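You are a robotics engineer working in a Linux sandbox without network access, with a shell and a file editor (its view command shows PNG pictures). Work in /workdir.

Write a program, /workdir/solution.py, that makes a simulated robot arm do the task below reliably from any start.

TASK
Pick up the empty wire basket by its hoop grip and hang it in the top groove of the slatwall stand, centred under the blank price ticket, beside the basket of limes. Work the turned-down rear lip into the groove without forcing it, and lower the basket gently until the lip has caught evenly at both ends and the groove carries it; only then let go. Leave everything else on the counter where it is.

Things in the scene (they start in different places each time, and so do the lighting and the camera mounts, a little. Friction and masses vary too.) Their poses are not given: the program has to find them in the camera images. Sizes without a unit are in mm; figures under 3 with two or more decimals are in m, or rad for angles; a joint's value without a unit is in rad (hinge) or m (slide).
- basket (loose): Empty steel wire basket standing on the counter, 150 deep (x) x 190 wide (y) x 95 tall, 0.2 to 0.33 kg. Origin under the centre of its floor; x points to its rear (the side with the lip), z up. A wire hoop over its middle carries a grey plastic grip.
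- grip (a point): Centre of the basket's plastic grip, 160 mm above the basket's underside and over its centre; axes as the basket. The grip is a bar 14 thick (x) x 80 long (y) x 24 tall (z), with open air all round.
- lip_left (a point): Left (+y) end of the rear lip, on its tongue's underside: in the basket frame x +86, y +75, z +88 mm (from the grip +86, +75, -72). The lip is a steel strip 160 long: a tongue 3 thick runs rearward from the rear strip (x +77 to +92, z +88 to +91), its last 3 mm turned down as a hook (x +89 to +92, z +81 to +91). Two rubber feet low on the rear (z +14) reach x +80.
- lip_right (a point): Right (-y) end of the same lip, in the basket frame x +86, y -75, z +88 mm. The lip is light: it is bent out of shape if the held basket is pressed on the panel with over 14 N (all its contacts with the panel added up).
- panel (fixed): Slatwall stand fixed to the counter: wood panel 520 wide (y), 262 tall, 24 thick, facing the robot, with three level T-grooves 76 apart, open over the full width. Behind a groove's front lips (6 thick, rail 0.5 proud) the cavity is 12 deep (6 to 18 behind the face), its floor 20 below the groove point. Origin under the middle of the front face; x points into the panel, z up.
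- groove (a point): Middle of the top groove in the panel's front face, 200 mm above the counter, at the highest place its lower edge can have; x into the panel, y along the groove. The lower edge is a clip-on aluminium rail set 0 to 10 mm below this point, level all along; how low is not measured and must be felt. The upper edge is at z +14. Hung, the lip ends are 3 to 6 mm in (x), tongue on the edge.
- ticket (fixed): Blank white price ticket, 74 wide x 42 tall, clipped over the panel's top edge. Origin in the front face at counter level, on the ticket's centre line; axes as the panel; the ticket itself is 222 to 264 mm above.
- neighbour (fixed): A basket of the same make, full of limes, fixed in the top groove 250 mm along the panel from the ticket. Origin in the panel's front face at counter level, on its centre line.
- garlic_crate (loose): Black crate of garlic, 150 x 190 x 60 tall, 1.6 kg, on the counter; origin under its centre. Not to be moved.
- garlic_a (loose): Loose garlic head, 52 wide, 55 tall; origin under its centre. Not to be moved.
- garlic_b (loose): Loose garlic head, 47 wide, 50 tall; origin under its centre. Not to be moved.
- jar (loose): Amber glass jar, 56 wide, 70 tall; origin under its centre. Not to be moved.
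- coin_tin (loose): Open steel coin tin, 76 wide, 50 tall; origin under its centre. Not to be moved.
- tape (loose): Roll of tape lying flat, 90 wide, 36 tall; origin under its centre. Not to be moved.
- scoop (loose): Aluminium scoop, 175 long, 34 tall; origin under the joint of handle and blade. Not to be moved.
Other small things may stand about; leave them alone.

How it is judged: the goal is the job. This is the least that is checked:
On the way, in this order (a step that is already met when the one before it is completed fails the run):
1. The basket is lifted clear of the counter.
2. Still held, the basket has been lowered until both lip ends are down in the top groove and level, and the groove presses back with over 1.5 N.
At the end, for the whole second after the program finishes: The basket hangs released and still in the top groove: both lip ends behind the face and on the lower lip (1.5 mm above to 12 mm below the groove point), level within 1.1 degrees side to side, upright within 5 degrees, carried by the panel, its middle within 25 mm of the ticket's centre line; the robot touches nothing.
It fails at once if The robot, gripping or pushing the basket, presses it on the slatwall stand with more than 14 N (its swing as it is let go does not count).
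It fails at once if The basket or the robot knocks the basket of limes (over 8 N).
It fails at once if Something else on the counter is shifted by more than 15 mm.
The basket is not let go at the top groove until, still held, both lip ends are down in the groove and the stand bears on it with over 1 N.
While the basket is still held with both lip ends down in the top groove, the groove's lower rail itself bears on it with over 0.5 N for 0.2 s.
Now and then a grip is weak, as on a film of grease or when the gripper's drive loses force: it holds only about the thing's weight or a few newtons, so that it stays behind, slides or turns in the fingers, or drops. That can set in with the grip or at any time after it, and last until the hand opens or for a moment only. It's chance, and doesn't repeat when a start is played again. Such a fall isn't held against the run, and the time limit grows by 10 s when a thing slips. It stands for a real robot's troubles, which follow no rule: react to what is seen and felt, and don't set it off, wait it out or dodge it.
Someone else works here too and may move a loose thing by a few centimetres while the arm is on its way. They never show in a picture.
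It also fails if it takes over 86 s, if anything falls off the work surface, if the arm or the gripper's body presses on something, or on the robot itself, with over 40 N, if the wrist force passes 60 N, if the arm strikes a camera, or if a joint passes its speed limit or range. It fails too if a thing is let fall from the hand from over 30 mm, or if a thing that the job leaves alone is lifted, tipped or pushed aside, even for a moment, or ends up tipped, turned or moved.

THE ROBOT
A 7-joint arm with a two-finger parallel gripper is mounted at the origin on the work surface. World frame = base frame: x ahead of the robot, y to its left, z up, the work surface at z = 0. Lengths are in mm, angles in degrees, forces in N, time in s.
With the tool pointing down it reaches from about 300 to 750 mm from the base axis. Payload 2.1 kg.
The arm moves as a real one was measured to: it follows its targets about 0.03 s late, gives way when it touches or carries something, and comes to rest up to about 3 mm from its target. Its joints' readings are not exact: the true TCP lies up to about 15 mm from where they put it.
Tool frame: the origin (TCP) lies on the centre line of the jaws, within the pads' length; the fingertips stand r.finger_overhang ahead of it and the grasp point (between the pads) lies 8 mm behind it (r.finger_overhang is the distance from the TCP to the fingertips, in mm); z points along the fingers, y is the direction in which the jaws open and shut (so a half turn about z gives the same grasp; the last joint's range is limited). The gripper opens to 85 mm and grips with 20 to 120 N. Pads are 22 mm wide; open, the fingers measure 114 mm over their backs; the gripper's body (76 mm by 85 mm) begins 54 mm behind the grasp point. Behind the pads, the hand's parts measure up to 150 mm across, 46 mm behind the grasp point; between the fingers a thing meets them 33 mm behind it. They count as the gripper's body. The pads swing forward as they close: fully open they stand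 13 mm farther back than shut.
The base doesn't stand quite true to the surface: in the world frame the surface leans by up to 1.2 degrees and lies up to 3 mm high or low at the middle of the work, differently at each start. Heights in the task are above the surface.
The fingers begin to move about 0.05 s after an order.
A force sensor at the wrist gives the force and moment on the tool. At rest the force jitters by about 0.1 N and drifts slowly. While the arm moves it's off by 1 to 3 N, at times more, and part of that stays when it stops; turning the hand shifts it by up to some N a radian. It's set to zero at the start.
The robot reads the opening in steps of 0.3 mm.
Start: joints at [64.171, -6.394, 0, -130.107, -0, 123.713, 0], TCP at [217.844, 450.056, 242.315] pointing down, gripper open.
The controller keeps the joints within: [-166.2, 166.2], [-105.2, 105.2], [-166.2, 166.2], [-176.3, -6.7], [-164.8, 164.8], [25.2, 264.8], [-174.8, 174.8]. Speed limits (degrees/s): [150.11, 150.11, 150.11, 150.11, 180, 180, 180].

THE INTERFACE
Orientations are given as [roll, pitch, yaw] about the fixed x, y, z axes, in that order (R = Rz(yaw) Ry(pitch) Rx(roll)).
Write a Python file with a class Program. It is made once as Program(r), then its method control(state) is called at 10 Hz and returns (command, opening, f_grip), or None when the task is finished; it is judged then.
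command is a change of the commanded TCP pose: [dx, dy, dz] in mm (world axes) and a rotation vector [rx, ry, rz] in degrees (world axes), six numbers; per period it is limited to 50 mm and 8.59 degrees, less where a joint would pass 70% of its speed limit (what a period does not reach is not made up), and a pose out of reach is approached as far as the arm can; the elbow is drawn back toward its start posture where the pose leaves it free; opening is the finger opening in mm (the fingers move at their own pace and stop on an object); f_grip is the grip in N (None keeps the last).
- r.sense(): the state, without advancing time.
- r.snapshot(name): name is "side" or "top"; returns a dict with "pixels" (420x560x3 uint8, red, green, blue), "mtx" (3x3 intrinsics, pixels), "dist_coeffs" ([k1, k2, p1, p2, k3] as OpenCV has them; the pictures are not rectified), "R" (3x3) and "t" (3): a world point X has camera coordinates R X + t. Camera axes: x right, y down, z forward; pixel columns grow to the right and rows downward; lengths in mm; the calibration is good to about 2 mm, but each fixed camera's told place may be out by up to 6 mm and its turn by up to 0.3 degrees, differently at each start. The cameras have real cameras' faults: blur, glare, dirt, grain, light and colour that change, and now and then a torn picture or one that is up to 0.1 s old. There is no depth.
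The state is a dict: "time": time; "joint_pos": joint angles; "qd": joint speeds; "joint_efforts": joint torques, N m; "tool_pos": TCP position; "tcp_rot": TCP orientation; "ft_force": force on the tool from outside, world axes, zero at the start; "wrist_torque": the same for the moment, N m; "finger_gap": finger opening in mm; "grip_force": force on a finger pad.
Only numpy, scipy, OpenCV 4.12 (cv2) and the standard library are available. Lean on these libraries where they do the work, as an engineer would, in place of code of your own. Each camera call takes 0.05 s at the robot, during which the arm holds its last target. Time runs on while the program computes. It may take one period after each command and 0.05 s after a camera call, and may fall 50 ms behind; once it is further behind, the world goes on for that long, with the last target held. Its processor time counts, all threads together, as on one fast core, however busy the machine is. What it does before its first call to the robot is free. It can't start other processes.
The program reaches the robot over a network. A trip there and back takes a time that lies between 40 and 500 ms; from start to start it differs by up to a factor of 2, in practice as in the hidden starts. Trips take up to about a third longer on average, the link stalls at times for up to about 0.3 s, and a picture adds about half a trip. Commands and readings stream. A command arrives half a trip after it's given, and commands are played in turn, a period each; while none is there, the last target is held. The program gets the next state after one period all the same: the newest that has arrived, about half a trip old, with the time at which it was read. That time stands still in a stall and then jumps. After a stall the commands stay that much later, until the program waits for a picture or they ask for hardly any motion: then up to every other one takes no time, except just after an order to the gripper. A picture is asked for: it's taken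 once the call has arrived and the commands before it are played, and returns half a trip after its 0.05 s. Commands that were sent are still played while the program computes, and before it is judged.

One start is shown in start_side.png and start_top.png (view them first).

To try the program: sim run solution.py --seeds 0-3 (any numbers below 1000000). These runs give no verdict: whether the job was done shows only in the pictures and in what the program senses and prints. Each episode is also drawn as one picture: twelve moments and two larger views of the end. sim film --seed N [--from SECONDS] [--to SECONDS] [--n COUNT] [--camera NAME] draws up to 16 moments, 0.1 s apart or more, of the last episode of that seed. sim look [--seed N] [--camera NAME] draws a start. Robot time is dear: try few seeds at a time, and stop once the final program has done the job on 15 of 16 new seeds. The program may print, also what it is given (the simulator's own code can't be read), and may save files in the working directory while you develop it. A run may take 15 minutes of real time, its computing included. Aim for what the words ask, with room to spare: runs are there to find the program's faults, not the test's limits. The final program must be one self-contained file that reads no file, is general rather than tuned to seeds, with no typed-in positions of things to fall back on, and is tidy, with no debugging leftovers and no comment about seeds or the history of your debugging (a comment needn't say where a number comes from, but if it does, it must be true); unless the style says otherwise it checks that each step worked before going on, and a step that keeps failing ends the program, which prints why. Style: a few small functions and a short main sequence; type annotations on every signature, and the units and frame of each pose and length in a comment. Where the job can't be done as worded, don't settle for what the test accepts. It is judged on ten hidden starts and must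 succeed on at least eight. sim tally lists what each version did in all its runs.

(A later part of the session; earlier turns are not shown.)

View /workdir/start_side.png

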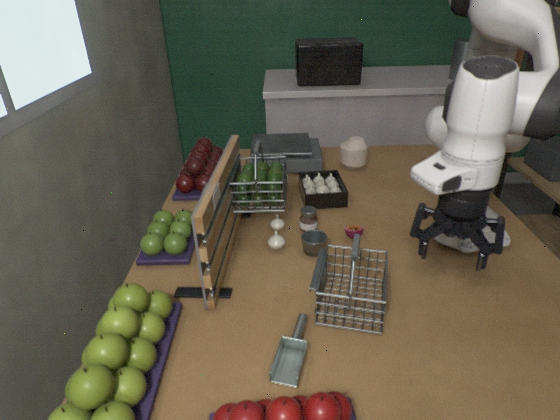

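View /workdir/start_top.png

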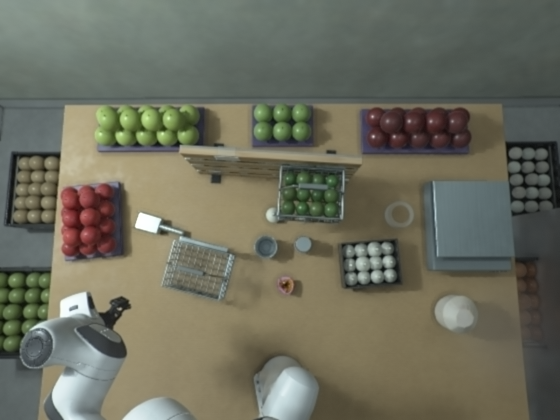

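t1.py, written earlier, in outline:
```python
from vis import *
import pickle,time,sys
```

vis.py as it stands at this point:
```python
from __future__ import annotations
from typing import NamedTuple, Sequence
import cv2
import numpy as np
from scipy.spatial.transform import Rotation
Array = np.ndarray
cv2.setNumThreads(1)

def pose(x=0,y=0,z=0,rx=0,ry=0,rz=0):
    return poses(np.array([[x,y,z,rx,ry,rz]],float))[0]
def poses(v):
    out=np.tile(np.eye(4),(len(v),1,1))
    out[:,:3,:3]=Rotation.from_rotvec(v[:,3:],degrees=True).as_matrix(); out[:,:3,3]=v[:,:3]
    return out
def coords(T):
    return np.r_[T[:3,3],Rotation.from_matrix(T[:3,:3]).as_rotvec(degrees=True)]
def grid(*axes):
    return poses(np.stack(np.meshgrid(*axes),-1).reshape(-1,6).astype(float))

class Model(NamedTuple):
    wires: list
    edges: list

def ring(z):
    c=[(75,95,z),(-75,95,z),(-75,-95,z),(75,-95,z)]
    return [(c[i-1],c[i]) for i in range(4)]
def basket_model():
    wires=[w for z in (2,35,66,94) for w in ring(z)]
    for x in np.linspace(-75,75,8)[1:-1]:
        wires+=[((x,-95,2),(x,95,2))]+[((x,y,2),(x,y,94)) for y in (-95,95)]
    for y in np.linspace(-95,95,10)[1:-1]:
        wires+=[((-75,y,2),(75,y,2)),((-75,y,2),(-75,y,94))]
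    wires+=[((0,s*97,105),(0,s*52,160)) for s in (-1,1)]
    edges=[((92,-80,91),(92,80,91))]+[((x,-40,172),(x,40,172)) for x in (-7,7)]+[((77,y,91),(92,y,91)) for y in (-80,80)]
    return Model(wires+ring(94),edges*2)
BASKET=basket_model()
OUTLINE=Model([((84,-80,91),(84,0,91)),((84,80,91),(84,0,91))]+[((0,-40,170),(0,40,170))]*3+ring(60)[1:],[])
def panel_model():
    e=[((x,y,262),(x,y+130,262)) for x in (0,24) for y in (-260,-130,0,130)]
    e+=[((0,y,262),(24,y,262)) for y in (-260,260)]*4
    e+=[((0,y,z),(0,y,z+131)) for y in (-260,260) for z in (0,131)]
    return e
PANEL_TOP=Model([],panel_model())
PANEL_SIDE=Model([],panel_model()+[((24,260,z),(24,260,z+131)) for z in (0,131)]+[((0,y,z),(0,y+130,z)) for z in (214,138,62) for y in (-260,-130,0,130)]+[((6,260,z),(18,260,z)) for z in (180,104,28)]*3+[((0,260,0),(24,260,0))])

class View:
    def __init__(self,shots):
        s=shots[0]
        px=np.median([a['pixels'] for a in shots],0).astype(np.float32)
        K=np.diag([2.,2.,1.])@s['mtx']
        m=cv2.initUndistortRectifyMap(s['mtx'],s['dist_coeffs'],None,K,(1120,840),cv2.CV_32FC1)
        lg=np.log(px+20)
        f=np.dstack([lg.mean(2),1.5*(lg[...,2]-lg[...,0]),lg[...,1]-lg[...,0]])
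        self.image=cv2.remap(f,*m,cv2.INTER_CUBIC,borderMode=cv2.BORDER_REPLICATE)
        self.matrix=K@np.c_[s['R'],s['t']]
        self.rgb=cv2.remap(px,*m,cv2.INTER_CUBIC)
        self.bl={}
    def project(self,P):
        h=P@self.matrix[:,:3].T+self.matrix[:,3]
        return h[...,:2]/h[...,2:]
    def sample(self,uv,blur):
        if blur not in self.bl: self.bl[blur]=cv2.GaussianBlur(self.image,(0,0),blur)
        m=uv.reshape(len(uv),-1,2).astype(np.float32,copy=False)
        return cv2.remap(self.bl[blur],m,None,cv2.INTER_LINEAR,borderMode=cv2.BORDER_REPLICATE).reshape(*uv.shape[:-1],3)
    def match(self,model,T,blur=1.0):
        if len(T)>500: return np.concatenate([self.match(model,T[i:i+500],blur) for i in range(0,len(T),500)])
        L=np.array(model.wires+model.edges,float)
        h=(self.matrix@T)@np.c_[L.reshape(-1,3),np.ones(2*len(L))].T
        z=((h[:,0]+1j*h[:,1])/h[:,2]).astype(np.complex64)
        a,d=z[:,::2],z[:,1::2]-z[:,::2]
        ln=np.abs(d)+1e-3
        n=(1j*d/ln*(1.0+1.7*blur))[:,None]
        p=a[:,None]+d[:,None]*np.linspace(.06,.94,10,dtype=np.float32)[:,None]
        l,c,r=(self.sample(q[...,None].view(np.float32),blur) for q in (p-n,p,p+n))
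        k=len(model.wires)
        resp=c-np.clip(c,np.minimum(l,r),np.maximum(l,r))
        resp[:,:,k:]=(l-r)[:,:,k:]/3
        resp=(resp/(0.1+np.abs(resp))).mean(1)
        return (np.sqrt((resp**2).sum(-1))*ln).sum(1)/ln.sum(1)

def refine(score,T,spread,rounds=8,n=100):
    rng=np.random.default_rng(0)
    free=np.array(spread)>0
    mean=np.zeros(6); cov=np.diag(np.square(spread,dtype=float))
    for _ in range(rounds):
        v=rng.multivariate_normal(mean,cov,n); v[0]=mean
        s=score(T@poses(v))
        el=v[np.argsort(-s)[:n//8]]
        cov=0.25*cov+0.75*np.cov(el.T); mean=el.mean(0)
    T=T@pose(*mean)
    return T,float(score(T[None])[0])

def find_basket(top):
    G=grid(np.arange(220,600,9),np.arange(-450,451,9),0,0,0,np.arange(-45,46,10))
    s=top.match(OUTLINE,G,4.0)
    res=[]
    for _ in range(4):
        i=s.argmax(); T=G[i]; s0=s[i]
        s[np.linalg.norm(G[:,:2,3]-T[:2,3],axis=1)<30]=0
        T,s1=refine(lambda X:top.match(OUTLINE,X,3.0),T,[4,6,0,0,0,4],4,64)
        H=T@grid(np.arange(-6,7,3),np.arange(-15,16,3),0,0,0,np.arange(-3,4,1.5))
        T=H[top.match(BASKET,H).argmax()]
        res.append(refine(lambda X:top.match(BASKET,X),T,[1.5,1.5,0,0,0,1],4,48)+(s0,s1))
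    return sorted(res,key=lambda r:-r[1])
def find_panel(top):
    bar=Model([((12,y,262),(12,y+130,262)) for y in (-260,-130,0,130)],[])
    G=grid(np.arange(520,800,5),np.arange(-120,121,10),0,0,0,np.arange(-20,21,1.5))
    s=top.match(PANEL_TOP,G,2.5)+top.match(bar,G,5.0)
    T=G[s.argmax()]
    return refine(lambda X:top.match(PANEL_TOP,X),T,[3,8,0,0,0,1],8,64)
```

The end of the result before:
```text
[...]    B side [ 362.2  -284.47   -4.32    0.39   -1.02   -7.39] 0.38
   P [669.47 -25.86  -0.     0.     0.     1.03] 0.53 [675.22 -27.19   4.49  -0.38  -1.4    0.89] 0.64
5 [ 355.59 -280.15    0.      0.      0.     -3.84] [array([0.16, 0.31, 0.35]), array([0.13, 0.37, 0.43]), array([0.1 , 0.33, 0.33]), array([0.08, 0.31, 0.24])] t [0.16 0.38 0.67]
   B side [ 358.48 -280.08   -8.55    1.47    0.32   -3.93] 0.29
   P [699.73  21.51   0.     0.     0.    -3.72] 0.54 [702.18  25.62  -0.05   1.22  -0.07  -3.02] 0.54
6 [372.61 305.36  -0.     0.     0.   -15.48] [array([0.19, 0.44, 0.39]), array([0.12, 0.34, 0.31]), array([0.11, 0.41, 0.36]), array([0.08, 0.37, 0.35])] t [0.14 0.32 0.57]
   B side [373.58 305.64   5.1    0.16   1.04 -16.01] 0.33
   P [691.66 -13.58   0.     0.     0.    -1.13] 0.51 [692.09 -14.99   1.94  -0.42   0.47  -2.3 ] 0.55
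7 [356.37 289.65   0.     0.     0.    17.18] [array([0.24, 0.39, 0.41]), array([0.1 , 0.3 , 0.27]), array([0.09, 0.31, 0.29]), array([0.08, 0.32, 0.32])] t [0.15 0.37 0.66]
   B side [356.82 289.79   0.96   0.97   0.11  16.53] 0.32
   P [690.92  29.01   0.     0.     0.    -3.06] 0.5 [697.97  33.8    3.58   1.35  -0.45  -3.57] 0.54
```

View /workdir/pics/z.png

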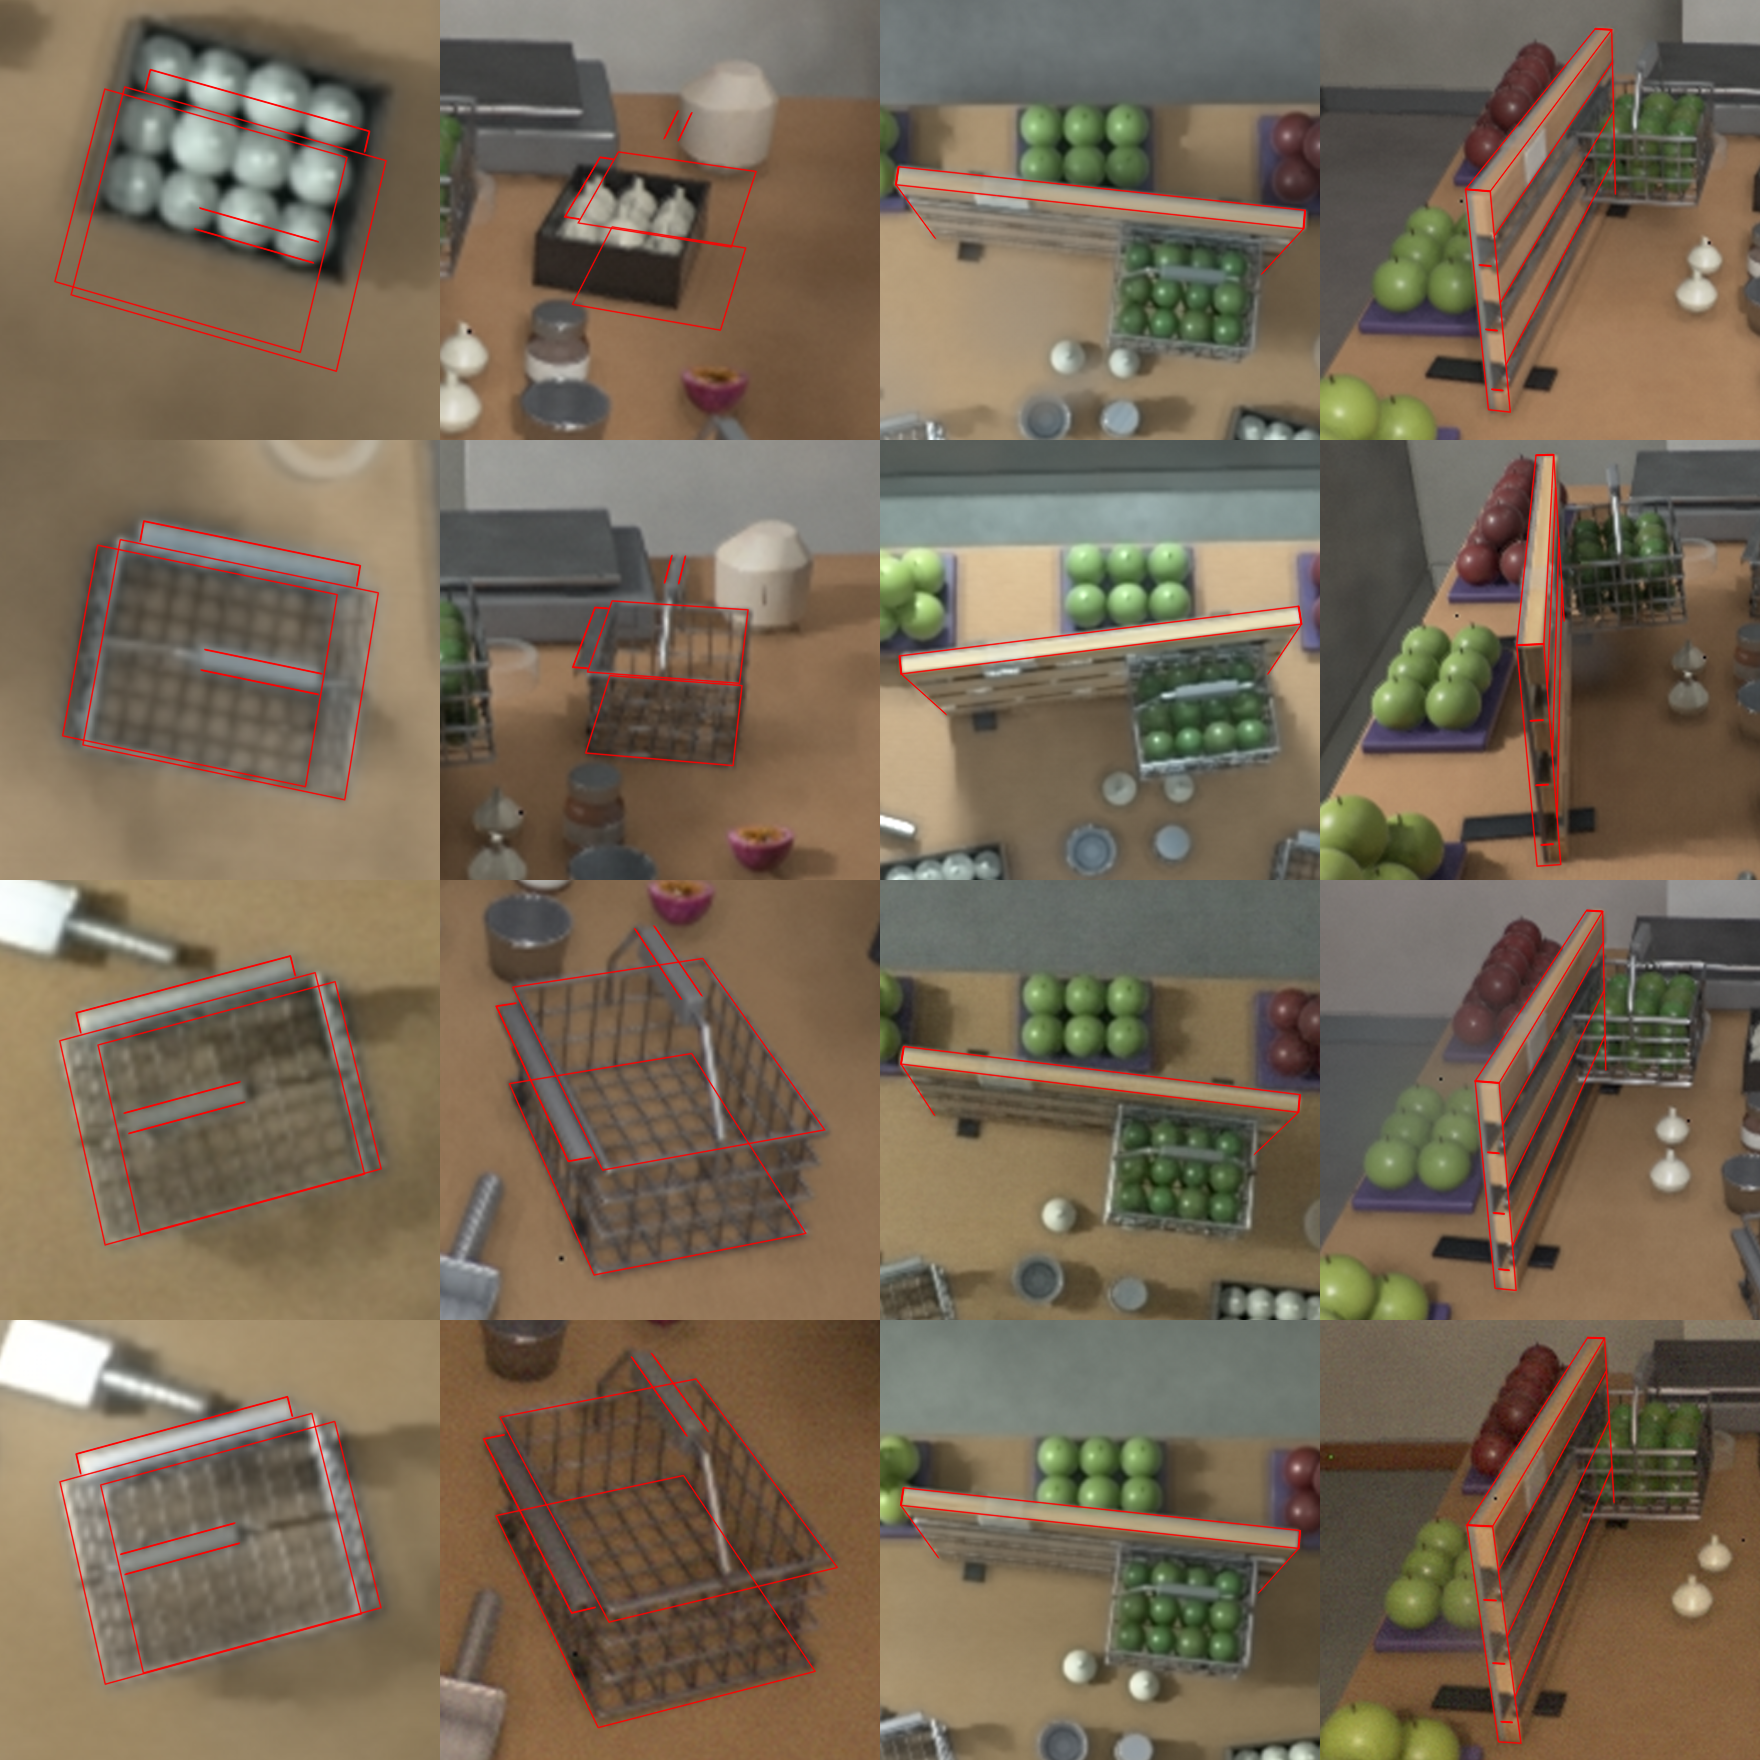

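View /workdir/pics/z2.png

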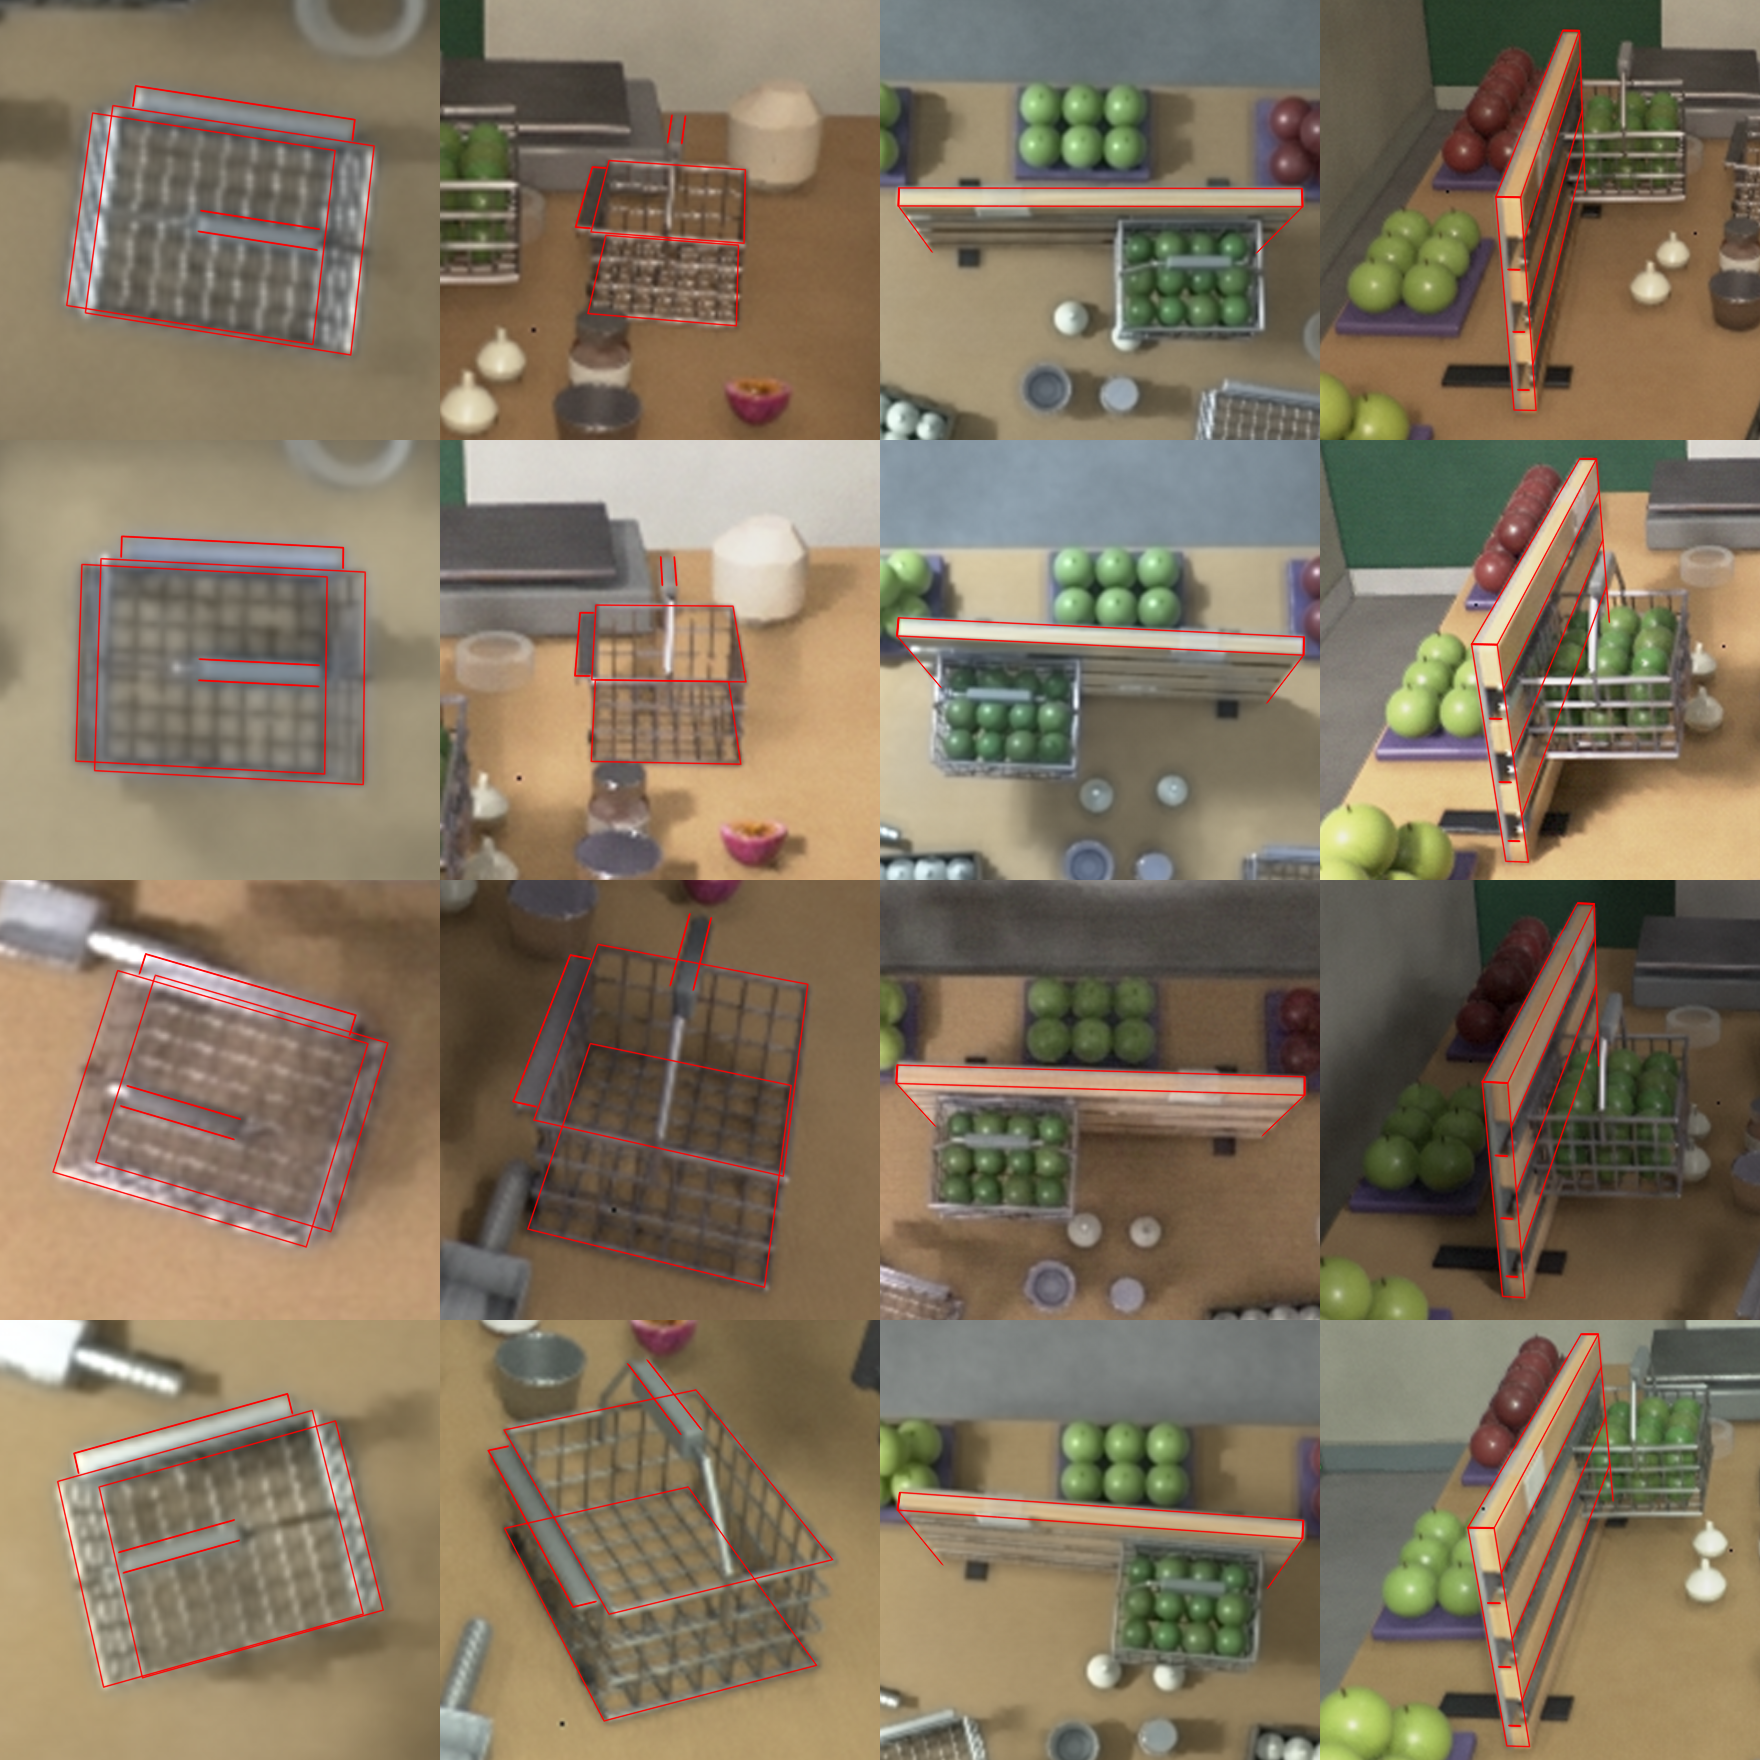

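```bash
cd /workdir; cat > t2.py <<'E'
from vis import *
from t1 import draw
import pickle,time
from scipy.optimize import minimize
def wiriness(v,P):
    g=v.image[::2,::2,0].copy()
    k=np.ones((3,3),np.uint8)
    t=np.minimum(np.abs(g-cv2.medianBlur(g,5)),0.05)
    t=cv2.blur(t,(9,9))
    return cv2.remap(t,(v.project(P)/2).astype(np.float32),None,cv2.INTER_LINEAR)
ims=[];prof=[]
for n in range(8):
    d=pickle.load(open(f'data/g{n}.pkl','rb'))
    top,side=View(d['top']),View(d['side'])
    X,Y=np.meshgrid(np.arange(150,750,5.),np.arange(-550,551,5.),indexing='ij')
    P=np.dstack([X,Y,X*0+45])
    a,b=wiriness(top,P),wiriness(side,P)
    m=cv2.blur(a*b,(34,28))
    i=np.unravel_index(m.argmax(),m.shape);print(n,P[i])
    ims.append(np.hstack([a/a.max(),b/b.max(),m/m.max()]))
    P,sp=find_panel(top)
    H=grid(np.arange(-18,19,2),0,np.arange(-18,19,2),0,0,0)@P
    for name,M in (('grooves',PANEL_SIDE),('outline',Model([],panel_model()+[((24,260,z),(24,260,z+131)) for z in (0,131)]+[((6,260,z),(18,260,z)) for z in (180,104,28)]*3))):
      for nn in (100,300):
        P2,s3=refine(lambda X:side.match(M,X@pose(z=-200)),H[side.match(M,H,2.).argmax()]@pose(z=200),[2,0,2,.7,.7,.5],14,nn);print('  ',name,coords(P2),round(s3,3),coords(P)[5].round(2));P2=P2@pose(z=-200)
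    U,V=np.meshgrid(np.arange(45,-20,-1/3),np.arange(290,-20,-1/3))
    Q=np.dstack([U,U*0+260,V])@P2[:3,:3].T+P2[:3,3]
    im=cv2.remap(side.rgb[...,::-1].copy(),side.project(Q).astype(np.float32),None,cv2.INTER_CUBIC);prof.append(im*130/im.mean())
prof.append(np.mean(prof,0))
for im in prof:
    for x in (0,6,18,24):
        for z in (0,28,48,62,104,124,138,180,190,200,214,262): cv2.circle(im,((45-x)*3,(290-z)*3),1,(0,0,255),-1)
cv2.imwrite('pics/z2.png',np.hstack(prof))
cv2.imwrite('pics/z.png',np.hstack([np.vstack(ims[:4]),np.vstack(ims[4:])])*255)
E
python3 t2.py
```

View /workdir/pics/z.png

View /workdir/pics/z2.png

```text
0 [340. 330.  45.]
   grooves [695.87 -19.33 199.57   1.6    0.25  -6.33] 0.521 -6.93
   grooves [695.72 -19.31 199.7    1.59   0.25  -6.35] 0.521 -6.93
   outline [693.2  -19.01 200.06   1.66   0.83  -7.07] 0.465 -6.93
   outline [693.21 -19.01 200.06   1.67   0.84  -7.07] 0.465 -6.93
1 [ 355. -280.   45.]
   grooves [695.72  44.   201.4    0.08  -0.51   6.7 ] 0.496 6.12
   grooves [695.72  44.   201.35   0.09  -0.51   6.7 ] 0.496 6.12
   outline [692.85  43.9  200.83  -0.15   1.73   6.41] 0.562 6.12
   outline [692.86  43.91 200.8   -0.15   1.73   6.41] 0.562 6.12
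2 [ 630. -190.   45.]
   grooves [686.65 -19.01 196.54   1.31  -0.75  -5.22] 0.539 -6.25
   grooves [685.35 -18.87 198.42   0.87  -0.56  -5.63] 0.537 -6.25
   outline [684.25 -18.97 197.47   1.01  -0.29  -5.88] 0.48 -6.25
   outline [684.26 -18.97 197.51   1.    -0.28  -5.88] 0.48 -6.25
3 [ 660. -155.   45.]
   grooves [709.78   3.62 200.41   0.21   0.76  -5.47] 0.541 -5.86
   grooves [709.78   3.62 200.4    0.21   0.76  -5.47] 0.541 -5.86
   outline [708.76   3.72 199.64   0.32   1.15  -5.69] 0.531 -5.86
   outline [708.77   3.72 199.63   0.32   1.15  -5.69] 0.531 -5.86
4 [ 370. -265.   45.]
   grooves [670.31 -25.92 204.45  -0.38  -1.41   0.89] 0.645 1.03
   grooves [670.33 -25.92 204.4   -0.37  -1.41   0.9 ] 0.645 1.03
   outline [669.82 -25.89 204.34  -0.34  -1.16   0.73] 0.632 1.03
   outline [669.8  -25.89 204.36  -0.35  -1.17   0.73] 0.632 1.03
5 [745. 110.  45.]
   grooves [701.72  21.38 200.17   1.16  -0.1   -3.03] 0.542 -3.72
   grooves [701.72  21.38 200.16   1.16  -0.1   -3.04] 0.542 -3.72
   outline [701.99  21.36 200.51   1.07  -0.2   -2.98] 0.578 -3.72
   outline [702.    21.36 200.5    1.07  -0.21  -2.98] 0.578 -3.72
6 [ 350. -285.   45.]
   grooves [693.64 -13.54 202.29  -0.49   0.46  -2.32] 0.555 -1.13
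   grooves [693.56 -13.54 202.4   -0.49   0.46  -2.34] 0.555 -1.13
   outline [693.63 -13.54 202.59   0.27   0.4   -2.28] 0.557 -1.13
   outline [692.89 -13.53 203.52   0.12   0.38  -2.47] 0.56 -1.13
7 [345. 320.  45.]
   grooves [696.19  29.16 203.49   1.35  -0.41  -3.6 ] 0.544 -3.06
   grooves [696.16  29.16 203.51   1.35  -0.43  -3.61] 0.544 -3.06
   outline [695.07  29.22 203.89   1.29  -0.41  -3.92] 0.464 -3.06
   outline [694.32  29.26 203.88   1.35  -0.23  -4.08] 0.467 -3.06
[ WARN:0@9.955] global loadsave.cpp:1063 imwrite_ Unsupported depth image for selected encoder is fallbacked to CV_8U.
```

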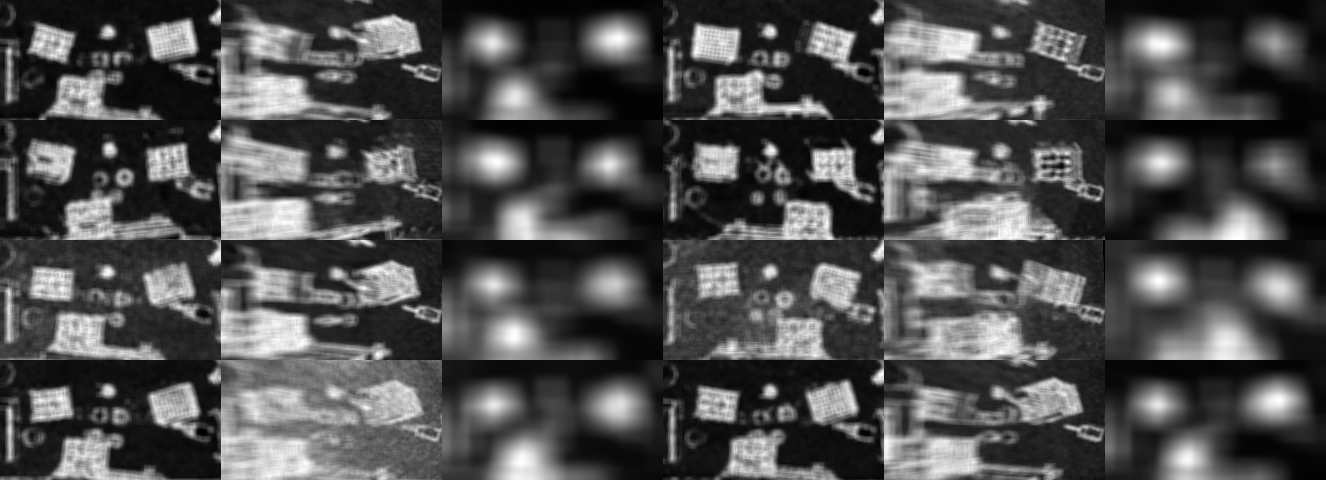

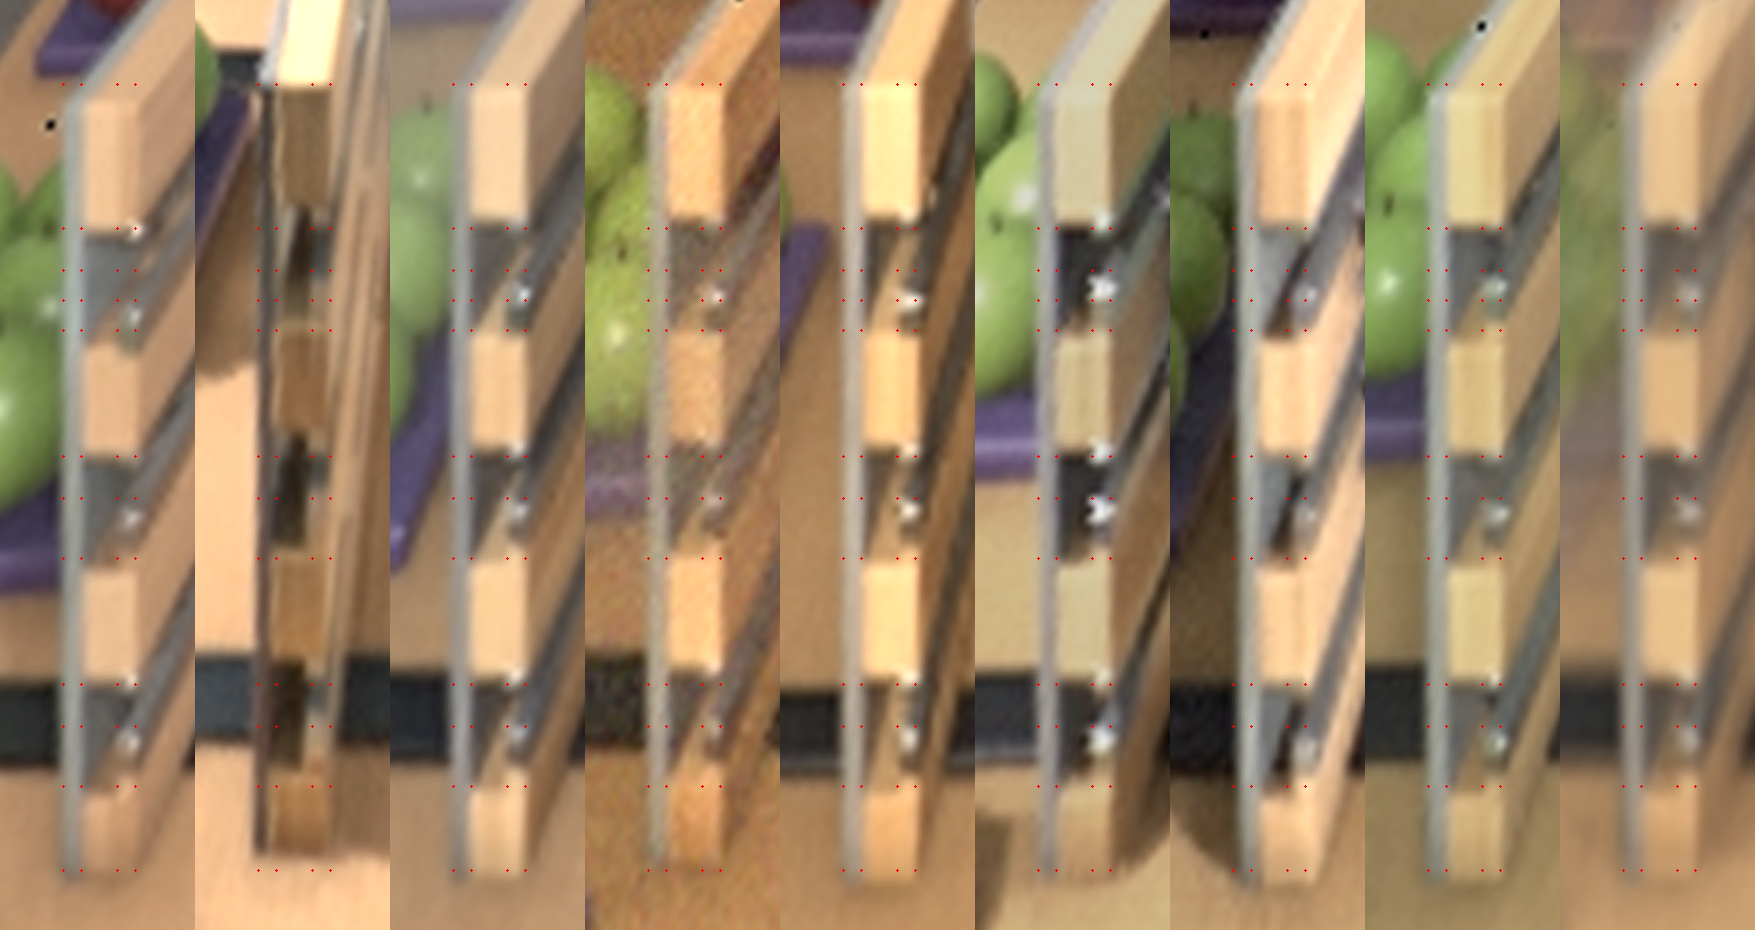

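```bash
cd /workdir; python3 - <<'E'
s=open('vis.py').read()
s=s.replace("    edges: list\n","    edges: list\n    signed: bool=False\n")
s=s.replace("""        return (np.sqrt((resp**2).sum(-1))*ln).sum(1)/ln.sum(1)""","""        st=resp[...,1] if model.signed else np.sqrt((resp**2).sum(-1))
        return (st*ln).sum(1)/ln.sum(1)""")
s=s.replace("*3+ring(60)[1:],[])","*2+[((0,y,50),(x,y,50)) for x in(-70,70) for y in (-95,95)],[],True)")
s=s.replace("axis=1)<30]=0","axis=1)<60]=-1")
s+='''
WOOD=Model([],[((18,260,z),(18,260,z+131)) for z in (0,131)]+[((18,y+130,262),(18,y,262)) for y in (-260,-130,0,130)]
  +[((4,260,z),(17,260,z)) for z in (214,138,62)]*4+[((17,260,z),(10,260,z)) for z in (180,104,28)]*2,True)
WOOD=Model([],[e[::-1] for e in WOOD.edges],True)
PANEL_SIDE=Model([],[((0,y,262),(0,y+130,262)) for y in (-260,-130,0,130)]+[((0,y,262),(20,y,262)) for y in (-260,-260,260)]*5
  +[((0,260,z),(0,260,z+42)) for z in (62,138,217)]+[((0,-260,214),(0,-260,262))]*2+[((4,260,z),(17,260,z)) for z in (214,138,62)]*4)
def side_panel(side,P):
    sc=lambda X,b=1.:side.match(PANEL_SIDE,X,b)+side.match(WOOD,X,b)
    H=grid(np.arange(-20,21,2),0,np.arange(-20,21,2),0,0,0)@P
    P2,s=refine(lambda X:sc(X@pose(z=-200)),H[sc(H,2.).argmax()]@pose(z=200),[2,0,2,.7,.7,.5],10)
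    return P2@pose(z=-200),s
def side_basket(side,B,r=18):
    H=grid(np.arange(-r,r+1,2),0,np.arange(-r,r+1,2),0,0,0)@B
    return refine(lambda X:side.match(BASKET,X),H[side.match(BASKET,H).argmax()],[1.5,0,1.5,1,1,1])
def find_ticket(top,P):
    ys=np.arange(-300,301,2.)
    def prof(xz,ch,yy):
        Q=np.array([[(x,y,z) for y in yy] for x,z in xz])@P[:3,:3].T+P[:3,3]
        return top.sample(top.project(Q),1.0)[...,ch].mean(0)
    g=prof([(-1,z) for z in range(230,256,4)],1,ys)
    best=[]
    for c in np.arange(-200,201,2.):
        d=ys-c
        best.append((g[abs(d)<36].mean()-max(g[(d>38)&(d<56)].mean(),g[(d<-38)&(d>-56)].mean()),c))
    s,c=max(best)
    return c,s,max(b for b in best if abs(b[1]-c)>60)
'''
open('vis.py','w').write(s)
E
cat > t3.py <<'E'
from t1 import *
prof=[]
for n in range(8):
    d=pickle.load(open(f'data/g{n}.pkl','rb'))
    top,side=View(d['top']),View(d['side'])
    res=find_basket(top);P,sp=find_panel(top);P2,s=side_panel(side,P);B2,sb=side_basket(side,res[0][0])
    print(n,coords(res[0][0]),np.array([r[1:3] for r in res]).ravel())
    tk=find_ticket(top,P)
    print('  B',coords(B2),'P',coords(P2),coords(P)[5].round(2),round(s,2),side.match(WOOD,P2[None]),np.r_[tk[:2],tk[2]])
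    N,sn=side_basket(side,P2@pose(-81,tk[0]-250*np.sign(tk[0]),108),10)
    print('  N',coords(np.linalg.inv(P2)@N@pose(86,0,88)),round(sn,2))
    U,V=np.meshgrid(np.arange(45,-20,-1/3),np.arange(290,-20,-1/3))
    Q=np.dstack([U,U*0+260,V])@P2[:3,:3].T+P2[:3,3]
    im=cv2.remap(side.rgb[...,::-1].copy(),side.project(Q).astype(np.float32),None,cv2.INTER_CUBIC);prof.append(im*130/im.mean())
for im in prof:
    for x in (0,6,18,24):
        for z in (0,28,48,62,104,124,138,180,190,200,214,262): cv2.circle(im,((45-x)*3,(290-z)*3),1,(0,0,255),-1)
cv2.imwrite('pics/z2.png',np.hstack(prof).clip(0,255).astype(np.uint8))
E
python3 t3.py
```

```text
0 [346.45 304.     0.     0.     0.    12.25] [0.24 0.27 0.17 0.18 0.12 0.14 0.08 0.15]
  B [341.31 304.19   4.16   1.73   0.94  11.75] P [715.59 -17.87 -21.     0.28   1.34  -6.58] -6.93 0.63 [0.19] [126.     0.27   0.01 -68.  ]
  N [  -3.48 -123.43  205.16   -0.09    0.17    0.87] 0.16
1 [ 349.11 -294.29    0.      0.      0.    -12.92] [0.19 0.3  0.11 0.23 0.09 0.14 0.07 0.15]
  B [ 356.97 -294.25    7.63    0.24    0.64  -11.11] P [680.52  50.13 -24.84   1.73  -0.14   6.5 ] 6.12 0.5 [0.2] [126.     0.39   0.02 -74.  ]
  N [  18.07 -123.82  193.45   -1.07    3.86   -0.39] 0.22
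2 [368.17 290.02   0.     0.     0.    15.83] [0.2  0.33 0.13 0.19 0.11 0.15 0.07 0.14]
  B [369.32 289.78  -1.64   1.24   0.34  15.45] P [694.63 -16.01  -3.5    0.64   0.65  -7.32] -6.25 0.53 [0.07] [ 124.      0.33    0.05 -178.  ]
  N [   1.48 -122.56  194.8     0.37    0.39    3.34] 0.3
3 [369.6  314.92   0.     0.     0.    16.04] [0.25 0.2  0.12 0.17 0.12 0.15 0.07 0.13]
  B [367.71 314.38   4.45  -1.06   1.04  15.95] P [728.76   5.13 -18.28   0.46   1.05  -5.37] -5.86 0.66 [0.24] [130.     0.3    0.01 -98.  ]
  N [  -5.96 -121.35  194.19    1.1     0.59    0.84] 0.21
4 [ 363.24 -284.47    0.      0.      0.     -7.66] [0.22 0.27 0.16 0.16 0.11 0.16 0.03 0.15]
  B [ 362.21 -284.6    -4.38    0.39   -1.02   -7.36] P [674.87 -24.21   7.86   0.5   -0.09   0.05] 1.03 0.7 [0.18] [ 128.      0.27    0.02 -198.  ]
  N [   4.88 -120.28  190.87    0.4     0.24    1.57] 0.29
5 [ 355.84 -280.16    0.      0.      0.     -3.82] [0.16 0.29 0.11 0.22 0.1  0.15 0.07 0.15]
  B [ 358.46 -280.07   -8.54    1.46    0.33   -3.94] P [720.5   21.82  -3.61   0.18  -2.61  -4.05] -3.72 0.65 [0.17] [-126.      0.27    0.    162.  ]
  N [ -0.72 122.99 201.12   1.16   1.75   0.84] 0.19
6 [372.51 305.1   -0.     0.    -0.   -15.55] [0.19 0.34 0.1  0.16 0.09 0.15 0.09 0.15]
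  B [373.51 305.38   4.85   0.16   1.06 -16.02] P [688.47 -28.66 -16.9   -4.3   -0.58  -1.87] -1.13 0.69 [0.04] [-122.      0.17    0.03  200.  ]
  N [ 14.21 129.52 203.92  -0.32   2.61   1.04] 0.18
7 [356.45 289.66   0.     0.     0.    17.12] [0.24 0.26 0.14 0.2  0.1  0.15 0.05 0.15]
  B [356.79 289.76   1.04   0.98   0.18  16.53] P [692.09  36.   -29.29   2.07  -0.32  -2.29] -3.06 0.54 [0.14] [130.     0.25   0.02 -74.  ]
  N [  15.49 -118.28  198.06    0.56    0.43    1.35] 0.2
```

```bash
cd /workdir; sed -i '/^WOOD=Model(\[\],\[e\[::-1\]/d' vis.py; python3 t3.py | grep -v '^[0-9]'
```

View /workdir/pics/z2.png

```text
  B [341.31 304.19   4.16   1.73   0.94  11.75] P [692.91 -14.9   -0.69   1.24   0.21  -6.48] -6.93 0.99 [0.49] [126.     0.27   0.01 -68.  ]
  N [  10.28 -118.6   198.43   -1.8     1.2     1.43] 0.24
  B [ 356.97 -294.25    7.63    0.24    0.64  -11.11] P [686.01  44.27   2.32   0.17   1.56   6.28] 6.12 1.06 [0.44] [126.     0.39   0.02 -74.  ]
  N [   9.56 -123.4   193.66   -0.68    2.08    0.  ] 0.25
  B [369.32 289.78  -1.64   1.24   0.34  15.45] P [685.81 -15.    -2.67   1.22  -0.43  -5.72] -6.25 1.06 [0.48] [ 124.      0.33    0.05 -178.  ]
  N [  10.84 -122.61  194.4    -0.28    1.34    1.69] 0.3
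  B [367.71 314.38   4.45  -1.06   1.04  15.95] P [706.13   6.52   0.83   0.81   0.47  -5.37] -5.86 1.02 [0.48] [130.     0.3    0.01 -98.  ]
  N [   9.27 -117.55  197.07   -0.44    1.66    0.89] 0.29
  B [ 362.21 -284.6    -4.38    0.39   -1.02   -7.36] P [673.59 -26.05   4.67  -0.07  -1.28   0.82] 1.03 1.18 [0.45] [ 128.      0.27    0.02 -198.  ]
  N [   8.57 -122.35  191.96    0.94    1.45    0.73] 0.3
  B [ 358.46 -280.07   -8.54    1.46    0.33   -3.94] P [702.44  25.15  -0.85   1.12  -0.25  -3.02] -3.72 1.09 [0.35] [-126.      0.27    0.    162.  ]
  N [ 10.82 126.9  193.37   0.45   0.66   2.17] 0.25
  B [373.51 305.38   4.85   0.16   1.06 -16.02] P [689.02 -12.7    3.27   0.24   0.63  -2.02] -1.13 1.09 [0.48] [-122.      0.17    0.03  200.  ]
  N [  8.69 128.2  191.54   0.58   1.69   0.66] 0.24
  B [356.79 289.76   1.04   0.98   0.18  16.53] P [696.53  33.21   3.61   1.24  -0.61  -3.62] -3.06 1.0 [0.5] [130.     0.25   0.02 -74.  ]
  N [   9.65 -118.02  195.79    0.33    1.32    1.44] 0.27
```

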